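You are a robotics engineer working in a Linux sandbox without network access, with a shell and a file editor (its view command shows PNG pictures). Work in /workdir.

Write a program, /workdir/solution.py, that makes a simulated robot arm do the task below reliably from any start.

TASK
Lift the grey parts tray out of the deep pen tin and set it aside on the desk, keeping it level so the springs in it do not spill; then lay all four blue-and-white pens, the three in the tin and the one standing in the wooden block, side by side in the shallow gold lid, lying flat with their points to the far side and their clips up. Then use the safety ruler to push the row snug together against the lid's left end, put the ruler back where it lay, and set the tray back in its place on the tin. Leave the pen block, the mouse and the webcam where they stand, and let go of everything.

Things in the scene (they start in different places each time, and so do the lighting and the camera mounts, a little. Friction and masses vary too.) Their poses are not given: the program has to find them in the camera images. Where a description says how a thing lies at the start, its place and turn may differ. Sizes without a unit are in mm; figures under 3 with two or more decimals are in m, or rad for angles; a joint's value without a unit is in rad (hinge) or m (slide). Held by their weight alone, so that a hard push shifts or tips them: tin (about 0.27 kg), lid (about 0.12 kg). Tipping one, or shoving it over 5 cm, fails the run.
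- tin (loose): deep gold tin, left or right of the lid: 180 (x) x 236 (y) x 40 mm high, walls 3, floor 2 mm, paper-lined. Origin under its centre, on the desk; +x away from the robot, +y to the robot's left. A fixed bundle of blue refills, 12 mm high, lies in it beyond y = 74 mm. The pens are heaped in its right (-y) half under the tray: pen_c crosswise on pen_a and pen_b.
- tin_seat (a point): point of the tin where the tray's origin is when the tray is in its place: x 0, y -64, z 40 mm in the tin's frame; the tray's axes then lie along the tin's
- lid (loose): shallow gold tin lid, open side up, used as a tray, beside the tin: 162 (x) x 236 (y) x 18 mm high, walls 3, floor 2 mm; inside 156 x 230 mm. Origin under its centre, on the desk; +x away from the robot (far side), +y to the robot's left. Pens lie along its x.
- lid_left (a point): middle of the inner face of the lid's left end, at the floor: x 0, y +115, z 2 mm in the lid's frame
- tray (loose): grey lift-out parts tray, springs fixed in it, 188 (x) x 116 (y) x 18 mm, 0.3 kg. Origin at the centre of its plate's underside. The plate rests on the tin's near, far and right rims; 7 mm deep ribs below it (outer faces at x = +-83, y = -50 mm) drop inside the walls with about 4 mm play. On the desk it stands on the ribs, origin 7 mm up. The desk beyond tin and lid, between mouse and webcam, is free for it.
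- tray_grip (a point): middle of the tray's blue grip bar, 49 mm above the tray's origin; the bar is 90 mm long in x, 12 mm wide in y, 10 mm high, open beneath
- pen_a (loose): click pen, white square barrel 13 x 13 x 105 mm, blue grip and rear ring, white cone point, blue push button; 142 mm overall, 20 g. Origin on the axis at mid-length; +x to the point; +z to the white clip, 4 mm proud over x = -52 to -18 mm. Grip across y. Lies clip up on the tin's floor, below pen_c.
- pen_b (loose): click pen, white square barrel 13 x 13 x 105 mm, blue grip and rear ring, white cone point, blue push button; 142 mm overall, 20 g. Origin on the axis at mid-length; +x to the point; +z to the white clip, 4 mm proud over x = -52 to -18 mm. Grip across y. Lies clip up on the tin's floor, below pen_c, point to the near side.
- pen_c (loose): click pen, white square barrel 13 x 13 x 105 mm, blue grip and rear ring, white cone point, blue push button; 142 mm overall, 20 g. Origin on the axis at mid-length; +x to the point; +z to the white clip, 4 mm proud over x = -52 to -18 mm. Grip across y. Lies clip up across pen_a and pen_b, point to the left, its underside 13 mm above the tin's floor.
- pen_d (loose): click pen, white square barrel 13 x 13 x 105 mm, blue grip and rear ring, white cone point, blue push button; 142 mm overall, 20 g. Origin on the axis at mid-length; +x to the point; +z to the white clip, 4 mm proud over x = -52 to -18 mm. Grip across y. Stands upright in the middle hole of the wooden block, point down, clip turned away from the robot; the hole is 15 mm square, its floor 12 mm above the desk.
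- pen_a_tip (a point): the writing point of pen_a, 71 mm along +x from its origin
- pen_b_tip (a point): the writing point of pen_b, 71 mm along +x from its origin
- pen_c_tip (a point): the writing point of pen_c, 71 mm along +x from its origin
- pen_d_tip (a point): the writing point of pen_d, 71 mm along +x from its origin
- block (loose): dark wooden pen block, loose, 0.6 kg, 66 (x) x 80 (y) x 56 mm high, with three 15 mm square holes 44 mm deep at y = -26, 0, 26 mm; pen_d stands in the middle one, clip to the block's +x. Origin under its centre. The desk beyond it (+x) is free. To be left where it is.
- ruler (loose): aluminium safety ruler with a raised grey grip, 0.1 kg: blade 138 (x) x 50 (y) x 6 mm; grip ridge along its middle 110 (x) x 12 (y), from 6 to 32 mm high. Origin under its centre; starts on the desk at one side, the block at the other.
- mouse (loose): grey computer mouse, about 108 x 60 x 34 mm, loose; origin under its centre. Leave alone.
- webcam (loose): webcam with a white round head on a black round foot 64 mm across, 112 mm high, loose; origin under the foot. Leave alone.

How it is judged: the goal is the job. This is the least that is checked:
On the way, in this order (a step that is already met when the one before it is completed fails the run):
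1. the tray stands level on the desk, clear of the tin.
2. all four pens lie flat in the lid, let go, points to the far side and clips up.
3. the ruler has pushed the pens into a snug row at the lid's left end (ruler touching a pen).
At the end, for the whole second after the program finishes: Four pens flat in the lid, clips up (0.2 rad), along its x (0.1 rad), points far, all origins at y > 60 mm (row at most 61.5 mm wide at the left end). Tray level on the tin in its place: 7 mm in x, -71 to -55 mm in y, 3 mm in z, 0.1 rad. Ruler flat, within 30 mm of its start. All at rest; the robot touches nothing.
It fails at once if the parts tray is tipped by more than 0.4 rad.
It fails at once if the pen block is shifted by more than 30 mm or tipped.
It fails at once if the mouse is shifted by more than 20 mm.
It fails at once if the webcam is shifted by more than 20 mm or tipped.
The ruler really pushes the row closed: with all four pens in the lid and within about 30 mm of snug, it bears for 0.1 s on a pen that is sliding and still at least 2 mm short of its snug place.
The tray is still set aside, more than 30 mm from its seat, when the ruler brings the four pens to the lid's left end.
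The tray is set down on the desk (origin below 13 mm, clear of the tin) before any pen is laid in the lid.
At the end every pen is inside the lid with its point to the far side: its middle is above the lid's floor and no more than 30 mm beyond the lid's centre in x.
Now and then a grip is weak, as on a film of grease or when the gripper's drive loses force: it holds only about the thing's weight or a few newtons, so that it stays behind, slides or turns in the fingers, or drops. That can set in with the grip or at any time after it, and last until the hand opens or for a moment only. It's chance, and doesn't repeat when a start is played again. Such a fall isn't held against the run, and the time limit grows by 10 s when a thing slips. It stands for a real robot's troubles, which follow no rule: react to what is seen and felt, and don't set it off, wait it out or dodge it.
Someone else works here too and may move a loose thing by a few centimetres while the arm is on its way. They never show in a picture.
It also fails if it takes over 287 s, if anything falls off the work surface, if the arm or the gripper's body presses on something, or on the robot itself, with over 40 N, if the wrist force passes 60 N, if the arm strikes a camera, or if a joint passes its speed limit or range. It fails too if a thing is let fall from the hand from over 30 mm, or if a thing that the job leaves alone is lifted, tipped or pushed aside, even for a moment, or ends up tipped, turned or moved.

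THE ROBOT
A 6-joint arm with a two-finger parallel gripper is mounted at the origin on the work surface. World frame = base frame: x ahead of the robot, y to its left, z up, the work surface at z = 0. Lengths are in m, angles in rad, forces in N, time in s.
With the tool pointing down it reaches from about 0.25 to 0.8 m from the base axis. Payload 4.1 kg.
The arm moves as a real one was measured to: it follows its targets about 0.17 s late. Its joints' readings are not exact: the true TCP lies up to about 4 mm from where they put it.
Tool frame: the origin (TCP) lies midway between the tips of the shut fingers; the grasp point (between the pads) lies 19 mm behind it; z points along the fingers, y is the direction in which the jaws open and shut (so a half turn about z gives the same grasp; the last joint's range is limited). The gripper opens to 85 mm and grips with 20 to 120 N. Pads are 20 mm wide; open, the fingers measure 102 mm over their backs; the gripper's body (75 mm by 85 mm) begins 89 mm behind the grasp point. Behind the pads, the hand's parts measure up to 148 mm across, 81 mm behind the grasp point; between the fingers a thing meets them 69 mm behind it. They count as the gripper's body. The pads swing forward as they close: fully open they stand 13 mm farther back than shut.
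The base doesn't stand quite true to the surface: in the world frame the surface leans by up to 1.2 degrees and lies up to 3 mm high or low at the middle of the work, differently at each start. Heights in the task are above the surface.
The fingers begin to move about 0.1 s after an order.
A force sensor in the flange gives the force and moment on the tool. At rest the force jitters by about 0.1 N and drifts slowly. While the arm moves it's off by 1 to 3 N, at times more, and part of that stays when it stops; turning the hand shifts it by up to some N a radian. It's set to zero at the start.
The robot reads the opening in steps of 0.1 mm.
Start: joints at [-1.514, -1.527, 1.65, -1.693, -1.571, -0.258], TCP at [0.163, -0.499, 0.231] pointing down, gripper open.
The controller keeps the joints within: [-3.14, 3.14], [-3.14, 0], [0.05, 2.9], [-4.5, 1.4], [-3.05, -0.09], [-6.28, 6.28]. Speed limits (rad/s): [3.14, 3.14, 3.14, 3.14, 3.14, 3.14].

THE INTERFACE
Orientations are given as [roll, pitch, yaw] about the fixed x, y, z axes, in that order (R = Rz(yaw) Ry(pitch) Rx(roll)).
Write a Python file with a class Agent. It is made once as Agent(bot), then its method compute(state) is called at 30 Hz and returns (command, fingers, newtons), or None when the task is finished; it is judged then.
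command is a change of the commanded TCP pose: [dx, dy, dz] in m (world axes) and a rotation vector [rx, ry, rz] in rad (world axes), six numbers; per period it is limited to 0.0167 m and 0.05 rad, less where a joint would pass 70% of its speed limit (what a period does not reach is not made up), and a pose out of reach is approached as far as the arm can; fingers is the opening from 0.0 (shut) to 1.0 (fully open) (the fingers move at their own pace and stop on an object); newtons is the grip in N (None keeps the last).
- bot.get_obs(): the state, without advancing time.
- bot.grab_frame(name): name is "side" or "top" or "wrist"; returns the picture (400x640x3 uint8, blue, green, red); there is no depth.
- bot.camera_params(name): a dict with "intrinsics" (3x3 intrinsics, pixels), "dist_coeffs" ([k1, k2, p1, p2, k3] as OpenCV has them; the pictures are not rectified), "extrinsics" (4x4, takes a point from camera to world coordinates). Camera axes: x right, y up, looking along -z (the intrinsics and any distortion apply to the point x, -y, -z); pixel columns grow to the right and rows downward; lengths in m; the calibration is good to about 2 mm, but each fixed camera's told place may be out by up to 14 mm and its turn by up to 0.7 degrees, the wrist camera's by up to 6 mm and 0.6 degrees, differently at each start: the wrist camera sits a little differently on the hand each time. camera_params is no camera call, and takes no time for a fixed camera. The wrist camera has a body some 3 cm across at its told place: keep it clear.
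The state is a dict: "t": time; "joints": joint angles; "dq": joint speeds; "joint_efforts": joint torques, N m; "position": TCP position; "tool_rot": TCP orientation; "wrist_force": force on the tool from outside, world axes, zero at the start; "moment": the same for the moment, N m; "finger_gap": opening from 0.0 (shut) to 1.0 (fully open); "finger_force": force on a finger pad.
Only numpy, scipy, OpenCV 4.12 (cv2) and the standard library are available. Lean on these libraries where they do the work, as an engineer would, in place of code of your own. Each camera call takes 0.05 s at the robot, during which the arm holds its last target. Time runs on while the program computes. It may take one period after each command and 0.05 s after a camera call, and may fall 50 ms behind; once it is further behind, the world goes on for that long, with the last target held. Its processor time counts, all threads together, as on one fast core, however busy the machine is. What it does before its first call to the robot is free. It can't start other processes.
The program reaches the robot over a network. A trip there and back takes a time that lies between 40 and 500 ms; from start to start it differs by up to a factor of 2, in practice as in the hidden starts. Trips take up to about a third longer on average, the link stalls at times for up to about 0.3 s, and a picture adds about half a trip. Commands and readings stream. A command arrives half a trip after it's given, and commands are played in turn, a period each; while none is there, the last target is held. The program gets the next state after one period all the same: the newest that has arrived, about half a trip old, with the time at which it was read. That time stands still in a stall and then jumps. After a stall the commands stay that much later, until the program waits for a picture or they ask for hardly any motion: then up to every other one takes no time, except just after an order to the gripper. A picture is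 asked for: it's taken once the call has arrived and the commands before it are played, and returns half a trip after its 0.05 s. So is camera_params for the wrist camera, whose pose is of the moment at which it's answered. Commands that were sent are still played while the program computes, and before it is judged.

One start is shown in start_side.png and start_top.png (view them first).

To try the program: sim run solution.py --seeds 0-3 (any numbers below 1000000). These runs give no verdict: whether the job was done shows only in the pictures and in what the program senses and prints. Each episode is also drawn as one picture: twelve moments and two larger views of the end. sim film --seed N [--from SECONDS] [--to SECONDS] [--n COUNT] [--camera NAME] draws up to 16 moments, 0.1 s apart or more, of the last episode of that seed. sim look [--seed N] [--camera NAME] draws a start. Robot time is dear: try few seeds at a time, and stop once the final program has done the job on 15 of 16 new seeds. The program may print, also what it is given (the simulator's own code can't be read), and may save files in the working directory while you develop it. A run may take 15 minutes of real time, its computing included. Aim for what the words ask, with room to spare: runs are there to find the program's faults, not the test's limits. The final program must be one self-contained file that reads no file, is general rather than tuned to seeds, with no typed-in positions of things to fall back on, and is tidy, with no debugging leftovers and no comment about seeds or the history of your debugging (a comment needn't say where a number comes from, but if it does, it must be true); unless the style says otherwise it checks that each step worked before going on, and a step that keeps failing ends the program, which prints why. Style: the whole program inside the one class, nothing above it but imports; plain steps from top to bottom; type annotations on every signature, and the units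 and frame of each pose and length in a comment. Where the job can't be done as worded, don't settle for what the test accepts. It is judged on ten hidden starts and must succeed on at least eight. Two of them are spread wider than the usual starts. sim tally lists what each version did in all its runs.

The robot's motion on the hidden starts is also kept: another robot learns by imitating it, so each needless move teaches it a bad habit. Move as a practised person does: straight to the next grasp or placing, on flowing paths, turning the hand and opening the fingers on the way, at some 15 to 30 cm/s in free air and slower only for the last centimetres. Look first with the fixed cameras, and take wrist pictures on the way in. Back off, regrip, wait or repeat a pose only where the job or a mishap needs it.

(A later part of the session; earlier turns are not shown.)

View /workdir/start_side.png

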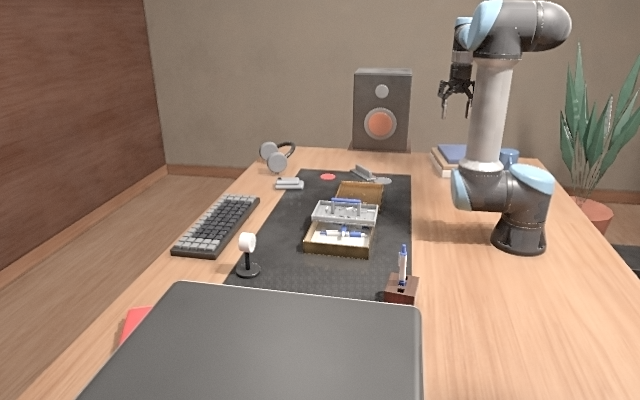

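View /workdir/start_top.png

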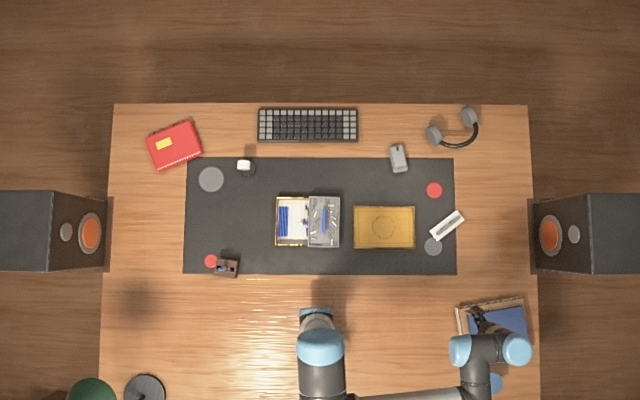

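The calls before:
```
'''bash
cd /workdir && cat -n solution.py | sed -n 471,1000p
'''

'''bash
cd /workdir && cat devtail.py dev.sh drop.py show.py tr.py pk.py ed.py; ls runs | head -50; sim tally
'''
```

```text
   471	            else:
   472	                self.loose_pens.append(pen)
   473	
   474	    def is_laid(self, view: View, pen: np.ndarray) -> bool:
   475	        """Whether a pen lies on the lid's floor with its point to the far side and its clip up."""
   476	        placed = np.linalg.inv(self.things["lid"]) @ pen
   477	        x, y, z = placed[:3, 3]
   478	        return (abs(x) < 0.012 and -0.04 < y < 0.115 and z < self.PEN_RISE + 0.008 and abs(self.heading(placed)) < 0.25
   479	                and self.shows_stripe(view, pen))
   480	
   481	    def shows_stripe(self, view: View, pen: np.ndarray) -> bool:
   482	        """Whether the blue stripe in front of the clip is seen on the pose's +z face."""
   483	        line = np.linspace((-0.014, 0, 0.0065), (0.009, 0, 0.0065), 12)  # m, pen frame
   484	        lines = line + np.array([(0, y, 0) for y in (-0.001, 0, 0.001)])[:, None]
   485	        blue = self.sample(self.channel(view, "blue"), self.project(view, self.apply(pen, lines)))
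   486	        return bool(np.median(blue.max(axis=0)) > 15)
   487	
   488	    def blue_mask(self, view: View) -> np.ndarray:
   489	        return np.uint8(self.channel(view, "blue") > 0.2 * self.channel(view, "any") + 8) & view.free
   490	
   491	    def find_pens(self, view: View, height: float) -> list[np.ndarray]:
   492	        """Poses of the pens whose blue grips are in view, lying at about a world height (m)."""
   493	        self.hide(view, self.things["tin"], self.REFILLS)
   494	        self.hide(view, self.things["tray"], (("", (0, 0, 49), (100, 24, 12)),))
   495	        pixel = (view.eye[2] - height) / self.lens["intrinsics"][0][0]  # m
   496	        depth = cv2.distanceTransform(cv2.morphologyEx(self.blue_mask(view), cv2.MORPH_CLOSE, np.ones((3, 3))), cv2.DIST_L2, 3)
   497	        count, labels = cv2.connectedComponents(np.uint8(depth * pixel > 0.004))
   498	        model = tuple((colour, (x - 36, y, z), size) for colour, (x, y, z), size in self.PEN + self.STRIPE)  # about the grip
   499	        pens = []
   500	        for label in range(1, count):
   501	            rows, columns = np.nonzero(labels == label)
   502	            cores = self.unproject(view, np.c_[columns, rows], height)
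   503	            _, (length, width), angle = cv2.minAreaRect(np.float32(cores[:, :2] * 1000))  # mm, degrees
   504	            if width > length:
   505	                length, width, angle = width, length, angle + 90
   506	            if not 12 < length < 68:
   507	                continue
   508	            single = length < 33 and width < 11
   509	            yaws = (np.radians(angle) + np.add.outer((0, np.pi), np.arange(-0.15, 0.16, 0.05)).ravel() if single
   510	                    else np.arange(0, 2 * np.pi, 0.06))
   511	            turns = [self.frame((0, 0, 0), yaw) for yaw in yaws]
   512	            for rough, _ in self.search(view, model, cores[::2], turns, 0.008, 1.5, 1 if single else 4):
   513	                pen, agreement = self.fit([view], self.PEN + self.STRIPE, rough @ self.frame((-0.036, 0, 0)),
   514	                                          (0.004, 0.003, 0.01, 0, 0, 0.05), (6, 3, 2))
   515	                barrel, button = (self.sample(self.blue_mask(view), self.project(view, self.apply(pen, [line]))).mean()
   516	                                  for line in np.linspace([(-0.04, 0, 0), (-0.068, 0, 0)], [(-0.022, 0, 0), (-0.057, 0, 0)], 6, axis=1))
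   517	                if agreement > 0.42 and barrel < 0.5 and (button > 0.3 or agreement > 0.6):
   518	                    pens.append(pen)
   519	        return pens
   520	
   521	    # ------------------------------------------------------------------ the ruler
   522	
   523	    def close_row(self) -> Steps:
   524	        """Fetch the ruler, push the pens together and put it back where it lay."""
   525	        if not self.load:
   526	            turned = abs(self.heading(self.things["ruler"])) > 1.7
   527	            self.things["ruler"] = self.things["ruler"] @ self.frame((0, 0, 0), np.pi * turned)
   528	            yield from self.visit("ruler", self.frame((-0.03, 0, 0.09)), 0.03)
   529	            ruler = self.level(self.things["ruler"])
   530	            if self.ruler_home is None:
   531	                self.ruler_home = ruler
   532	            if not self.needs_push() and np.linalg.norm(ruler[:3, 3] - self.ruler_home[:3, 3]) < 0.01:
   533	                return
   534	            yield from self.grasp("ruler", ruler, self.frame((0, 0, -0.014)), 0.025)
   535	        if self.needs_push():
   536	            yield from self.push_row()
   537	        turned = abs(self.heading(np.linalg.inv(self.ruler_home) @ self.commanded())) > 2.2
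   538	        home = self.ruler_home @ self.frame((0, 0, 0), np.pi * turned)
   539	        yield from self.travel(self.holding(self.raised(home, 0.04)))
   540	        yield from self.look()
   541	        yield from self.set_down(home, 0.0015, 0.004)
   542	
   543	    def needs_push(self) -> bool:
   544	        return len(self.row) == 4 and min(self.row) < 0.066  # m, lid frame; the last pen of a snug row is at 0.0695
   545	
   546	    def push_row(self) -> Steps:
   547	        """Slide the held ruler along the lid just above its floor until a picture shows the row snug."""
   548	        def ruler_at(edge: float, rise: float) -> np.ndarray:
   549	            """Hand pose with the ruler's left edge at y = edge and its underside at rise over the floor (m, lid frame)."""
   550	            return self.holding(self.level(self.things["lid"] @ self.frame((0, edge - 0.025, 0.002 + rise))))
   551	
   552	        edge = min(self.row) - 0.025
   553	        for _ in range(3):
   554	            self.read_row((yield from self.visit("lid", self.holding(self.frame((-0.03, edge - 0.025, 0.07))))))
   555	            if not self.needs_push():
   556	                return
   557	            start, end = min(self.row) - 0.015, 0.115 - 4 * 0.013 + 0.001
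   558	            yield from self.move([(ruler_at(start, 0.035), self.BRISK), (ruler_at(start, 0.01), self.BRISK),
   559	                                  (ruler_at(start, 0.0035), self.SLOW), (ruler_at(end - 0.01, 0.0035), 0.07),
   560	                                  (ruler_at(end, 0.0035), 0.025)])
   561	            self.lift = self.target[2] + 0.03
   562	            edge = end - 0.022
   563	        raise self.Failure("the row does not close")
   564	
   565	    # ------------------------------------------------------------------ moving and gripping
   566	
   567	    def hand(self) -> np.ndarray:
   568	        """The hand's pose as the robot last reported it."""
   569	        roll, pitch, yaw = self.state["tool_rot"]
   570	        return self.frame(self.state["position"], yaw, pitch, roll) @ self.FLIP
   571	
   572	    def gap(self) -> float:
   573	        """The jaws' reported gap, m."""
   574	        return 0.085 * self.state["finger_gap"]
   575	
   576	    def to_vector(self, pose: np.ndarray) -> np.ndarray:
   577	        """x, y, z (m, world), yaw, pitch, roll of a hand pose, the yaw taken the short way from the present one."""
   578	        yaw, pitch, roll = Rotation.from_matrix(pose[:3, :3]).as_euler("ZYX")
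   579	        yaw = min((y for y in yaw + 2 * np.pi * np.arange(-1, 2) if abs(y) < 4.2), key=lambda y: abs(y - self.target[3]))
   580	        return np.r_[pose[:3, 3], yaw, pitch, roll]
   581	
   582	    def commanded(self) -> np.ndarray:
   583	        return self.frame(self.target[:3], *self.target[3:])
   584	
   585	    def holding(self, pose: np.ndarray) -> np.ndarray:
   586	        """The hand pose that puts the load at a pose (in the same frame)."""
   587	        return pose @ np.linalg.inv(self.grip)
   588	
   589	    def step_to(self, vector: np.ndarray) -> Steps:
   590	        """One period's command towards a hand pose vector."""
   591	        turn = Rotation.from_euler("ZYX", vector[3:]) * Rotation.from_euler("ZYX", self.target[3:]).inv()
   592	        command = np.r_[vector[:3] - self.target[:3], turn.as_rotvec()]
   593	        self.target = vector
   594	        yield command, self.opening / 0.085, self.GRIP
   595	
   596	    def move(self, legs: Sequence[tuple[np.ndarray, float]], touch: bool = False, opening: float | None = None) -> Steps:
   597	        """Flow through hand poses, each with its speed (m/s), rounding the corners.
   598	
   599	        With touch, stop on contact from below and return True. opening (m) is ordered once the first pose is passed.
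   600	        """
   601	        knots, times = [self.target], [0.0]
   602	        for pose, speed in legs:
   603	            knots.append(self.to_vector(pose))
   604	            change = knots[-1] - knots[-2]
   605	            times.append(times[-1] + max(np.linalg.norm(change[:3]) / speed, np.linalg.norm(change[3:] / self.TURN_RATES), 1e-3))
   606	        window = np.hanning(15)
   607	        clock = np.arange(-5 * self.PERIOD, times[-1] + 7 * self.PERIOD, self.PERIOD)
   608	        path = np.stack([np.interp(clock, times, column) for column in np.array(knots).T], axis=1)
   609	        resting = np.median(self.forces, axis=0)
   610	        for moment, vector in zip(clock, convolve1d(path, window / window.sum(), axis=0, mode="nearest")):
   611	            if opening is not None and moment > times[1] * (len(legs) > 1):
   612	                self.opening = opening
   613	            yield from self.step_to(vector)
   614	            if touch and self.forces[-1][2] - resting[2] > (3 if moment > times[-2] + 0.2 else 7):
   615	                yield from self.back_to(self.hand())
   616	                return True
   617	            if moment > 0.3 and np.linalg.norm(np.maximum(self.forces[-1] - self.forces[0], (-np.inf, -np.inf, 0))) > 18:
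   618	                yield from self.back_to(self.raised(self.hand(), 0.002))
   619	                raise self.Mishap("the hand met something")
   620	            self.check_load()
   621	        return False
   622	
   623	    def check_load(self) -> None:
   624	        """Follow the load's pose, and notice when the fingers close on nothing."""
   625	        if self.load and self.gap() < 0.004:
   626	            name, self.load = self.load, None
   627	            fallen = self.things[name] = self.level(self.things[name])
   628	            fallen[2, 3] = min(fallen[2, 3], self.desk_height(fallen[:3, 3]) + 0.025)
   629	            raise self.Mishap(f"the {name} slipped out of the fingers")
   630	        if self.load:
   631	            self.things[self.load] = self.hand() @ self.grip
   632	            self.gaps.append(self.gap())
   633	        if self.load == "pen" and self.things["pen"][2, 0] > -0.97 and self.grip[2, 0] < -0.3:
   634	            self.things.pop("upright pen", None)
   635	
   636	    def back_to(self, pose: np.ndarray) -> Steps:
   637	        """Take back the commands that have run ahead of a hand pose."""
   638	        goal = self.to_vector(pose)
   639	        change = goal - self.target
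   640	        count = int(max(np.linalg.norm(change[:3]) / 0.012, np.linalg.norm(change[3:]) / 0.045)) + 1
   641	        for vector in np.linspace(self.target, goal, count + 1)[1:]:
   642	            yield from self.step_to(vector)
   643	
   644	    def travel(self, goal: np.ndarray, opening: float | None = None) -> Steps:
   645	        """Rise clear and go to a hand pose, passing over what is in the way and setting the jaws' gap (m) meanwhile."""
   646	        start = self.commanded()
   647	        radius, hang = {None: (0.05, 0.0), "pen": (0.085, 0.008), "ruler": (0.085, 0.015), "tray": (0.11, 0.04)}[self.load]  # m
   648	        shares = np.linspace(0, 1, 41)
   649	        line = start[:3, 3] + shares[:, None] * (goal[:3, 3] - start[:3, 3])
   650	        needed = np.zeros(len(shares))
   651	        for name, pose in self.things.items():
   652	            if name not in (self.load, "pen") and (self.load != "tray" or name in ("tin", "lid", "ruler")):
   653	                near = self.distance(name, pose, line) < radius
   654	                needed[near] = np.maximum(needed[near], pose[2, 3] + self.BULK[name][2] + hang + 0.016)
   655	        rise, self.lift = max(start[2, 3], needed[0], self.lift), 0.0
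   656	        legs = [(self.raised(start, rise - start[2, 3]), self.BRISK)] if rise > start[2, 3] + 0.002 else []
   657	        direct = rise + shares * (goal[2, 3] - rise)
   658	        blocked = np.nonzero(needed > direct + 0.005)[0]
   659	        if len(blocked):
   660	            last = self.to_vector(goal)
   661	            for index in np.clip([blocked[0] - 1, blocked[-1] + 1], 0, 40):
   662	                via = self.target + shares[index] * (last - self.target)
   663	                legs.append((self.frame((*via[:2], max(needed[blocked].max(), direct[index])), *via[3:]), self.FAST))
   664	        yield from self.move(legs + [(goal, self.FAST)], opening=opening)
   665	
   666	    def grasp(self, name: str, pose: np.ndarray, grip: np.ndarray, run_in: float, way: ArrayLike = (0, 0, 1)) -> Steps:
   667	        """Grip a thing at a pose so that it lies at grip (hand frame), the last run_in (m) straight along a way (world)."""
   668	        self.things[name], self.grip = pose, grip
   669	        hand = self.holding(pose)
   670	        legs = [(self.frame(np.multiply(way, back)) @ hand, self.BRISK) for back in (run_in + 0.012, 0.008)]
   671	        yield from self.move(legs + [(hand, self.SLOW)])
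   672	        for _ in range(2):
   673	            self.opening, closed_at = 0.0, np.inf
   674	            for _ in range(60):
   675	                yield from self.step_to(self.target)
   676	                closed_at = min(closed_at, self.state["t"]) if self.gap() < 0.0145 else np.inf
   677	                if self.state["finger_force"] > 0.8 * self.GRIP or self.state["t"] > closed_at + 0.15:
   678	                    break
   679	            if not 0.006 < self.gap() < 0.019:
   680	                raise self.Mishap(f"the fingers closed to {1000 * self.gap():.0f} mm on the {name}")
   681	            if self.state["finger_force"] > 0.5 * self.GRIP:
   682	                self.load, self.gaps, self.lift = name, [], hand[2, 3] + 0.045
   683	                return
   684	            print(f"{self.state['t']:.1f} s: the grip on the {name} feels weak")
   685	            yield from self.release(0.022)
   686	        raise self.Mishap(f"the fingers get no hold on the {name}")
   687	
   688	    def load_slid(self) -> bool:
   689	        """Whether the jaws have moved since they settled on the load, as they do when it slides on the pads."""
   690	        return len(self.gaps) > 8 and bool(np.ptp(self.gaps[8:]) > 0.00025)
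   691	
   692	    def lower(self, hand: np.ndarray, above: float, below: float) -> Steps:
   693	        """Lower the load, feeling for support from above to below (m) a hand pose; True if it was felt."""
   694	        return (yield from self.move([(self.raised(hand, above + 0.025), self.BRISK), (self.raised(hand, above + 0.007), self.BRISK),
< truncated lines 225-307 >
...me and measure the thing from there; returns the view."""
   778	        for _ in range(3):
   779	            expected = self.level(self.things[name])
   780	            yield from self.travel(expected @ hand, opening)
   781	            view = yield from self.look()
   782	            if self.locate(view, name):
   783	                offset = np.linalg.inv(expected) @ self.things[name]
   784	                if np.linalg.norm(offset[:2, 3]) < 0.065:
   785	                    return view
   786	            else:
   787	                yield from self.travel(self.raised(self.commanded(), 0.1))
   788	                self.locate((yield from self.look()), name, wide=True)
   789	        raise self.Mishap(f"the {name} is not to be found")
   790	
   791	    def hide(self, view: View, pose: np.ndarray, model: tuple) -> None:
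   792	        """Mask the part of a view that a model covers at a pose."""
   793	        for _, centre, size in model:
   794	            corners = (np.array(centre) + np.array(list(product((-0.5, 0.5), repeat=3))) * size) / 1000
   795	            cv2.fillConvexPoly(view.free, cv2.convexHull(np.int32(self.project(view, self.apply(pose, corners)))), 0)
   796	        view.cache.clear()
   797	
   798	    def locate(self, view: View, name: str, wide: bool = False) -> bool:
   799	        """Measure a thing near its last known pose, or anywhere around it if wide; True if it was recognised."""
   800	        last, (rough_model, fine_model) = self.things[name], self.MODELS[name]
   801	        radius, step, turn = (0.15, 0.006, 1.57 if name in ("ruler", "tray") else 0.6) if wide else (0.065, 0.0035, 0.3)
   802	        turns = [self.frame((0, 0, 0), self.heading(last) + yaw) for yaw in np.arange(-turn, turn + 0.01, 0.05)]
   803	        places = self.grid(last[:3, 3], radius, radius, step)
   804	        rough, _ = self.search(view, rough_model, places, turns, max(rough_model[0][2]) / 12000, 3.0,
   805	                               bias=-0.5 * np.linalg.norm(places - last[:3, 3], axis=1))[0]
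   806	        rough, _ = self.fit([view], rough_model[:1 if name == "tin" else None], rough, (0.005, 0.005, 0.006, 0, 0, 0.05), (9, 4))
   807	        pose, agreement = self.fit([view], fine_model, rough, (0.003, 0.003, 0.004, 0.008, 0.008, 0.02), (4, 3, 2))
   808	        if agreement < 0.5:
   809	            return False
   810	        self.things[name] = pose
   811	        if name in ("tin", "lid", "block"):
   812	            self.levels[name] = pose[:3, 3]
   813	        return True
   814	
   815	    def desk_height(self, point: np.ndarray) -> float:
   816	        """World height (m) of the desk under a point, from the heights measured so far and the tin's tilt."""
   817	        if not self.levels:
   818	            return 0.0
   819	        known = np.array(list(self.levels.values()))
   820	        middle = known.mean(axis=0)
   821	        spread = known - middle
   822	        seen_slope = 0.7 * self.things["tin"][2, :2]
   823	        slope = np.linalg.solve(spread[:, :2].T @ spread[:, :2] + 0.01 * np.eye(2), spread[:, :2].T @ spread[:, 2] + 0.01 * seen_slope)
   824	        return float(middle[2] + (point[:2] - middle[:2]) @ slope)
   825	
   826	    # ------------------------------------------------------------------ pictures and model fitting
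   827	
   828	    def make_view(self, picture: np.ndarray, lens: dict, camera: np.ndarray) -> View:
   829	        """Undistort a picture; camera is its pose (x right, y down, z ahead)."""
   830	        matrix = np.asarray(lens["intrinsics"], float)
   831	        image = cv2.undistort(picture, matrix, np.asarray(lens["dist_coeffs"], float)).astype(np.float32)
   832	        free = np.zeros(picture.shape[:2], np.uint8)
   833	        free[6:-6, 6:-6] = 1
   834	        return self.View(image, matrix @ np.linalg.inv(camera)[:3], camera[:3, 3], free, {})
   835	
   836	    def channel(self, view: View, colour: str) -> np.ndarray:
   837	        """The picture as one channel that is high where it has the named colour."""
   838	        if colour not in view.cache:
   839	            view.cache[colour] = cv2.transform(view.image, np.float32([self.COLOURS[colour]]))
   840	        return view.cache[colour]
   841	
   842	    def slopes(self, view: View, colour: str, blur: float) -> list[np.ndarray]:
   843	        """Gradients of a channel blurred by so many pixels, scaled so that a clear edge gives 1."""
   844	        if (colour, blur) not in view.cache:
   845	            channel = self.channel(view, colour)
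   846	            if colour in ("gold", "blue"):  # a hue counts the same in light and shade
   847	                channel = channel * 160 / (self.channel(view, "any") + 30)
   848	            smooth = cv2.GaussianBlur(channel, (0, 0), blur)
   849	            scale = 2.5 * blur / (8 * self.CLEAR_EDGE)
   850	            view.cache[colour, blur] = [cv2.Sobel(smooth, cv2.CV_32F, i, 1 - i, scale=scale) * view.free for i in (1, 0)]
   851	        return view.cache[colour, blur]
   852	
   853	    @staticmethod
   854	    def project(view: View, points: np.ndarray) -> np.ndarray:
   855	        """Pixels of points (m, world)."""
   856	        rays = points @ view.projection[:, :3].T + view.projection[:, 3]
   857	        return rays[..., :2] / rays[..., 2:]
   858	
   859	    @staticmethod
   860	    def unproject(view: View, pixels: np.ndarray, height: float) -> np.ndarray:
   861	        """Points (m, world) seen at the pixels, given their world height in m."""
   862	        rays = np.c_[pixels, np.ones(len(pixels))] @ np.linalg.inv(view.projection[:, :3]).T
   863	        return view.eye + rays * (height - view.eye[2]) / rays[:, 2:]
   864	
   865	    @staticmethod
   866	    def sample(image: np.ndarray, pixels: np.ndarray) -> np.ndarray:
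   867	        """Interpolated values at rows of pixels; zero outside the picture."""
   868	        pieces = np.array_split(pixels.astype(np.float32), 1 + pixels.shape[1] // 30000, axis=1)  # OpenCV's size limit
   869	        return np.hstack([cv2.remap(image, piece, None, cv2.INTER_LINEAR) for piece in pieces])
   870	
   871	    def outline(self, view: View, box: tuple, pose: np.ndarray, spacing: float) -> tuple[np.ndarray, np.ndarray]:
   872	        """Points spacing (m) apart on a box's silhouette (m, the thing's frame), and their outward normals in the picture."""
   873	        centre, half = np.array(box[1]) / 1000, np.array(box[2]) / 2000
   874	        eye = (view.eye - pose[:3, 3]) @ pose[:3, :3] - centre
   875	        points, along = [], []
   876	        for (i, j, k), side_j, side_k in product(((0, 1, 2), (1, 2, 0), (2, 0, 1)), (-1, 1), (-1, 1)):
   877	            if half[i] > 0 and (side_j * eye[j] > half[j]) != (side_k * eye[k] > half[k]):
   878	                count = max(2, round(2 * half[i] / spacing))
   879	                edge = np.zeros((count, 3))
   880	                edge[:, i] = half[i] * 0.9 * (2 * (np.arange(count) + 0.5) / count - 1)
   881	                edge[:, j], edge[:, k] = side_j * half[j], side_k * half[k]
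   882	                points.append(centre + edge)
   883	                along += [i] * count
   884	        points = np.vstack(points)
   885	        pixels = self.project(view, self.apply(pose, points))
   886	        normals = (self.project(view, self.apply(pose, points + 0.001 * np.eye(3)[along])) - pixels)[:, ::-1] * (1, -1)
   887	        outward = pixels - self.project(view, self.apply(pose, centre))
   888	        normals *= np.sign(np.sum(normals * outward, axis=1, keepdims=True))
   889	        return points, normals / (np.linalg.norm(normals, axis=1, keepdims=True) + 1e-9)
   890	
   891	    def search(self, view: View, model: tuple, places: np.ndarray, turns: list[np.ndarray], spacing: float, blur: float,
   892	               count: int = 1, bias: ArrayLike = 0.0) -> list[tuple[np.ndarray, float]]:
   893	        """The best distinct poses of a model among places (m, world) and turns, with their edge scores (0 to 1) plus bias."""
   894	        if not len(places):
   895	            return []
   896	        shifts = (places @ view.projection[:, :3].T).astype(np.float32)
   897	        scores = np.zeros((len(turns), len(places)), np.float32)
   898	        middle = self.frame(places.mean(axis=0))
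   899	        for score, turn in zip(scores, turns):
   900	            total = 0
   901	            for box in model:
   902	                points, normals = self.outline(view, box, middle @ turn, spacing)
   903	                rays = np.float32(points @ turn[:3, :3].T @ view.projection[:, :3].T + view.projection[:, 3])
   904	                u, v, w = (rays[:, i, None] + shifts[:, i] for i in range(3))
   905	                u, v = u / w, v / w
   906	                dx, dy = (cv2.remap(slope, u, v, cv2.INTER_NEAREST) for slope in self.slopes(view, box[0], blur))
   907	                fall = -dx * np.float32(normals[:, :1]) - dy * np.float32(normals[:, 1:])
   908	                score += np.clip(np.abs(fall) if box[0] == "any" else fall, -0.3, 1).sum(axis=0)
   909	                score += 0.4 * (1 - cv2.remap(view.free, u, v, cv2.INTER_NEAREST)).sum(axis=0)  # hidden points are neutral
   910	                total += len(points)
   911	            score[:] = score / total + bias
   912	        matches = []
   913	        for _ in range(count):
   914	            turn, place = np.unravel_index(scores.argmax(), scores.shape)
   915	            matches.append((self.frame(places[place]) @ turns[turn], float(scores[turn, place])))
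   916	            offsets = np.abs((places - places[place]) @ turns[turn][:3, :3])
   917	            scores[:, (offsets[:, 0] < 0.025) & (offsets[:, 1] < 0.01)] = -1
   918	        return matches
   919	
   920	    def edges(self, view: View, model: tuple, pose: np.ndarray, reach: float) -> tuple[np.ndarray, ...]:
   921	        """The model's visible outline points (m, its frame), and normal, pixel and strength of an edge within reach (pixels)."""
   922	        steps = np.arange(-reach - 1, reach + 1.1, 0.5)
   923	        found = []
   924	        for box in model:
   925	            points, normals = self.outline(view, box, pose, np.clip(max(box[2]) / 30000, 0.0015, 0.006))
   926	            pixels = self.project(view, self.apply(pose, points))
   927	            lines = pixels[:, None] + steps[:, None] * normals[:, None]
   928	            profile = self.sample(self.channel(view, box[0]), lines)
   929	            fall = profile[:, :-4] - profile[:, 4:]
   930	            fall = np.abs(fall) if box[0] == "any" else fall
   931	            peak = np.argmax(fall[:, 1:-1] * (1 - 0.4 * (steps[3:-3] / reach) ** 2), axis=1) + 1
   932	            before, top, after = (fall[np.arange(len(peak)), peak + i] for i in (-1, 0, 1))
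   933	            between = np.clip((after - before) / np.maximum(4 * top - 2 * before - 2 * after, 1e-3), -1, 1)
   934	            edge = pixels + (steps[peak + 2] + 0.5 * between)[:, None] * normals
   935	            seen = self.sample(view.free, lines).all(axis=1)
   936	            found.append([column[seen] for column in (points, normals, edge, top)])
   937	        return tuple(np.concatenate(column) for column in zip(*found))
   938	
   939	    def fit(self, views: list[View], model: tuple, guess: np.ndarray, leeway: ArrayLike, reaches: tuple) -> tuple[np.ndarray, float]:
   940	        """Refine a pose on the model's edges; also returns the share of its visible outline that agrees.
   941	
   942	        leeway is how far the guess may be out, in its own frame: x, y, z in m, then turns about them in rad.
   943	        """
   944	        def moved(change: np.ndarray) -> np.ndarray:
   945	            shift = np.asarray(leeway) * change
   946	            step = np.eye(4)
   947	            step[:3, :3], step[:3, 3] = cv2.Rodrigues(shift[3:])[0], shift[:3]
   948	            return guess @ step
   949	
   950	        def misses(change: np.ndarray) -> np.ndarray:
   951	            pose = moved(change)
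   952	            return np.concatenate([np.sum((self.project(view, self.apply(pose, points)) - pixels) * normals, axis=1)
   953	                                   for view, (points, normals, pixels, _) in zip(views, found)])
   954	
   955	        def cost(change: np.ndarray) -> np.ndarray:
   956	            miss = misses(change) / (0.25 * reach)
   957	            return np.r_[weight * np.sign(miss) * np.sqrt(np.log1p(miss ** 2)), change]
   958	
   959	        change = np.zeros(6)
   960	        for reach in reaches:
   961	            found = [self.edges(view, model, moved(change), reach) for view in views]
   962	            weight = np.clip(np.concatenate([edges[3] for edges in found]) / self.CLEAR_EDGE * 2 - 0.3, 0, 1)
   963	            if len(weight) < 20:
   964	                return guess, 0.0
   965	            change = least_squares(cost, change, method="lm", xtol=1e-3, ftol=1e-3, x_scale=1.0).x
   966	        return moved(change), float(np.mean((np.abs(misses(change)) < 1.2) & (weight > 0.3)))
   967	
   968	    # ------------------------------------------------------------------ geometry
   969	
   970	    @staticmethod
   971	    def frame(position: ArrayLike, yaw: float = 0.0, pitch: float = 0.0, roll: float = 0.0) -> np.ndarray:
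   972	        """Pose from a position (m) and Rz(yaw) Ry(pitch) Rx(roll)."""
   973	        pose = np.eye(4)
   974	        pose[:3, :3] = Rotation.from_euler("ZYX", [yaw, pitch, roll]).as_matrix()
   975	        pose[:3, 3] = position
   976	        return pose
   977	
   978	    @staticmethod
   979	    def apply(pose: np.ndarray, points: ArrayLike) -> np.ndarray:
   980	        """Points (m) given in the pose's own frame, expressed in its parent frame."""
   981	        return np.asarray(points, float) @ pose[:3, :3].T + pose[:3, 3]
   982	
   983	    @staticmethod
   984	    def heading(pose: np.ndarray) -> float:
   985	        """Direction of the pose's x axis about its parent's z."""
   986	        return float(np.arctan2(pose[1, 0], pose[0, 0]))
   987	
   988	    def level(self, pose: np.ndarray) -> np.ndarray:
   989	        """The pose without its tilt."""
   990	        return self.frame(pose[:3, 3], self.heading(pose))
   991	
   992	    def raised(self, pose: np.ndarray, height: float) -> np.ndarray:
   993	        """The pose moved up by height (m)."""
   994	        return self.frame((0, 0, height)) @ pose
   995	
   996	    @staticmethod
   997	    def grid(centre: ArrayLike, half_x: float, half_y: float, step: float) -> np.ndarray:
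   998	        """Level grid of points round a centre, all in m."""
   999	        x, y = np.meshgrid(*(np.linspace(-half, half, round(2 * half / step) + 1) for half in (half_x, half_y)))
  1000	        return np.asarray(centre) + np.stack([x.ravel(), y.ravel(), np.zeros(x.size)], axis=1)
```

```text

import pickle as _pk, os as _os, time as _tm, sys as _sys
np.set_printoptions(precision=1,suppress=True,linewidth=170)
_Base=Agent
class Agent(_Base):
    def __init__(s,bot):
        super().__init__(bot);s.n=0;s.log=[];s.tag=None;s.trace=[];s.pics=[];s.cur=None;s.rec=[];s.slow=0
    def L(s,*a): s.log.append(f"{s.state['t']:6.1f} "+' '.join(str(x) for x in a))
    def sh(s,p): return np.r_[p[:3,3]*1000,Rotation.from_matrix(p[:3,:3]).as_euler('xyz',degrees=True)]
    def compute(s,st):
        t=_tm.process_time()
        try: r=super().compute(st)
        except BaseException as e:
            import traceback;s.L(traceback.format_exc());print(traceback.format_exc());r=None
        t=_tm.process_time()-t
        if t>.3:s.L('cpu',round(t,2))
        s.trace.append(np.r_[st['t'],st['position'],s.target[:3],st['wrist_force'],st['finger_gap']*85,st['finger_force'],s.opening*1000])
        if r is None:print([l for l in s.log if 'ROW' in l or 'SEAT' in l][-3:], [l.split()[-1] for l in s.log if 'SETDOWN' in l])
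        if r is None or len(s.trace)%150==0:
            _os.makedirs('/workdir/runs',exist_ok=True)
            open(f'/workdir/runs/{s.tag}.log','w').write('\n'.join(s.log)+'\n')
            _pk.dump((np.array(s.trace),s.pics[s.n:],s.lens),open(f'/workdir/runs/{s.tag}_{len(s.trace):05d}.pk','wb'));s.n=len(s.pics)
        return r
    def survey(s):
        s.tag='%05d'%int(s.bot.camera_params('top')['extrinsics'][0][3]*1e6%1e5);print('tag',s.tag)
        import glob
        for f in glob.glob(f'/workdir/runs/{s.tag}*'):_os.remove(f)
        super().survey()
        for n,p in s.things.items():s.L('top',n,s.sh(p))
    def calibrate_wrist_camera(s):
        super().calibrate_wrist_camera();told=np.linalg.inv(s.hand())@np.asarray(s.lens['extrinsics'])@s.FLIP;s.L('mount corr',s.sh(told@np.linalg.inv(s.mount)))
    def make_view(s,picture,lens,camera):
        v=super().make_view(picture,lens,camera);s.pics.append(dict(t=s.state['t'],im=picture,cam=camera,lens=lens,free=v.free,fits=[],hand=s.hand(),gap=s.gap()));return v
    def look(s):
        v=yield from super().look();s.L('LOOK',len(s.pics)-1,s.sh(s.hand()),'gap',round(s.gap()*1000,1));return v
    def fit(s,views,model,guess,leeway,reaches):
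        p,a=super().fit(views,model,guess,leeway,reaches);who=_sys._getframe(1).f_code.co_name
        s.pics[-1]['fits'].append((model,p,a))
        if who=='measure_grip':s.L('   inhand',s.sh(np.linalg.inv(s.hand())@p),round(a,2),'was',s.sh(np.linalg.inv(s.hand())@guess))
        else:s.L('   fit',who,_sys._getframe(1).f_locals.get('name',''),s.sh(p),round(a,2))
        return p,a
    def grasp(s,name,*a,**k):
        yield from super().grasp(name,*a,**k);s.L('GRASP',name,s.sh(s.commanded()),round(s.gap()*1000,1),round(s.state['finger_force']))
    def set_down(s,pose,*a):
        yield from super().set_down(pose,*a);s.L('SETDOWN dz',round((s.target[2]-s.holding(pose)[2,3])*1000,1))
    def recover(s,n,m):
        s.L('MISHAP',n,m);yield from super().recover(n,m)
    def read_row(s,v):
        super().read_row(v);s.L('ROW',np.array(s.row)*1000,len(s.loose_pens))
    def tray_is_seated(s):
        s.L('SEAT',s.sh(np.linalg.inv(s.things['tin'])@s.things['tray']));return super().tray_is_seated()
    def release(s,o):
        s.L('RELEASE',s.sh(s.commanded()));yield from super().release(o)
    class Mishap(Exception):
        pass
_print=print
#!/bin/bash
cd /workdir; cat solution.py devtail.py ${2:-/dev/null} > dev.py; sim run dev.py --seeds $1
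_B2=Agent
import random as _r
class Agent(_B2):
    """test only: opens the jaws briefly while carrying"""
    def __init__(s,bot):
        super().__init__(bot);s.k=0;s.when=None;s.ng=0;s.plan=None
    def grasp(s,name,*a,**k):
        yield from super().grasp(name,*a,**k)
        if s.plan is None:s.rng=_r.Random(int(s.tag)+SALT);s.plan=s.rng.choice(WHICH);s.cnt={}
        s.cnt[name]=s.cnt.get(name,0)+1
        if (name,s.cnt[name])==s.plan:s.when=s.rng.randint(*RANGE);s.k=0;print('will drop',s.plan,s.when)
    def compute(s,st):
        r=super().compute(st)
        if r is not None and s.when is not None:
            s.k+=1
            if s.when<=s.k<s.when+4 and s.load: return r[0],.2,r[2]
            if s.k>s.when+4:s.when=None
        return r
import sys,glob,pickle,cv2,numpy as np
from solution import Agent
a=Agent(None);tag=sys.argv[1];pics=[]
for f in sorted(glob.glob(f'runs/{tag}_*.pk')): tr,p,lens=pickle.load(open(f,'rb'));pics+=p
sel=[int(x) for x in sys.argv[2:]] or range(2,len(pics));out=[]
for i in sel:
    d=pics[i];v=a.make_view(d['im'],d['lens'],d['cam']);im=v.image.astype(np.uint8)
    cv2.drawContours(im,cv2.findContours(d['free'],cv2.RETR_LIST,cv2.CHAIN_APPROX_SIMPLE)[0],-1,(0,0,255),1)
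    for m,p,ag in d['fits']:
        for b in m:
            for u in a.project(v,a.apply(p,a.outline(v,b,p,.003)[0])):cv2.circle(im,tuple(int(round(x)) for x in u),0,(0,255,0) if ag>.45 else (255,0,255),-1)
    cv2.putText(im,f"{i} t={d['t']:.1f}",(8,25),0,.7,(255,255,255),2);out.append(im)
n=3 if len(out)>4 else 2
out+=[out[0]*0]*(-len(out)%n)
cv2.imwrite('m.png',np.vstack([np.hstack(out[i:i+n]) for i in range(0,len(out),n)]))
import sys,glob,pickle,numpy as np
np.set_printoptions(precision=1,suppress=True,linewidth=170)
tr=pickle.load(open(sorted(glob.glob(f'runs/{sys.argv[1]}_*.pk'))[-1],'rb'))[0]
for r in tr[(tr[:,0]>float(sys.argv[2]))&(tr[:,0]<float(sys.argv[3]))][::int(sys.argv[4]) if len(sys.argv)>4 else 1]:print('%.2f'%r[0],r[1:4]*1e3,r[4:7]*1e3,r[7:10],r[10:])
import sys,glob,pickle,numpy as np
np.set_printoptions(precision=1,suppress=True,linewidth=170)
for tag in sys.argv[1:]:
    tr=pickle.load(open(sorted(glob.glob(f'runs/{tag}_*.pk'))[-1],'rb'))[0];log=open(f'runs/{tag}.log').read().split('\n')
    d=tr[:,7:10]-np.vstack([tr[:15,7:10],tr[:-15,7:10]]);d[:,2]=np.maximum(d[:,2],0);m=np.linalg.norm(d,axis=1);last=-9;o=[]
    for i in np.nonzero(m>8)[0]:
        if tr[i,0]-last>1.5:
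            k=i+m[i:i+15].argmax();ev=[l for l in log if l and l[:6].strip()[0].isdigit() and float(l[:6])<=tr[k,0]+.4 and any(w in l for w in('GRASP','RELEASE','LOOK'))][-1].split()
            o.append(f'{tr[k,0]:.1f}s {ev[1]} {d[k]}');last=tr[i,0]
    print(tag,*o,sep=' | ')
class Ed:
    def __init__(s,f):s.f=f;s.s=open(f).read()
    def rep(s,a,b):
        assert s.s.count(a)>=1,a
        s.s=s.s.replace(a,b)
    def between(s,a,b,new):
        i=s.s.index(a);j=s.s.index(b,i);s.s=s.s[:i]+new+s.s[j:]
    def save(s):open(s.f,'w').write(s.s)
00131.log
00131_00150.pk
00131_00300.pk
00131_00450.pk
00131_00600.pk
00131_00750.pk
00131_00900.pk
00131_01050.pk
00131_01144.pk
03188.log
03188_00150.pk
03188_00300.pk
03188_00450.pk
03188_00600.pk
03188_00750.pk
03188_00900.pk
03188_01050.pk
03188_01200.pk
03188_01350.pk
03188_01500.pk
03188_01650.pk
03188_01800.pk
03188_01950.pk
03188_02100.pk
03188_02112.pk
25208.log
25208_00150.pk
25208_00300.pk
25208_00450.pk
25208_00600.pk
25208_00750.pk
25208_00900.pk
25208_01050.pk
25208_01200.pk
25208_01350.pk
25208_01500.pk
25208_01650.pk
25208_01800.pk
25208_01950.pk
25208_02024.pk
47955.log
47955_00150.pk
47955_00300.pk
47955_00450.pk
47955_00600.pk
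47955_00750.pk
47955_00900.pk
47955_01050.pk
52049.log
52049_00150.pk
version 1, probe.py: 1 runs, on seeds 0; peak wrist force 1 N, highest fall 0 mm, largest shift of a thing to be left alone 0 mm
version 2, probe.py: 1 runs, on seeds 0; peak wrist force 36 N, highest fall 0 mm, largest shift of a thing to be left alone 0 mm
version 3, dev.py: 1 runs, on seeds 0; peak wrist force 16 N, highest fall 1 mm, largest shift of a thing to be left alone 0 mm
version 4, dev.py: 6 runs, on seeds 0-5; peak wrist force 25 N, highest fall 2 mm, largest shift of a thing to be left alone 0 mm
version 5, dev.py: 1 runs, on seeds 0; peak wrist force 16 N, highest fall 1 mm, largest shift of a thing to be left alone 1 mm
version 6, dev.py: 6 runs, on seeds 1-6; peak wrist force 48 N, highest fall 23 mm, largest shift of a thing to be left alone 1 mm
version 7, dev.py: 8 runs, on seeds 7-14; peak wrist force 62 N, highest fall 58 mm, largest shift of a thing to be left alone 1 mm
The program as it stands hasn't run.
```

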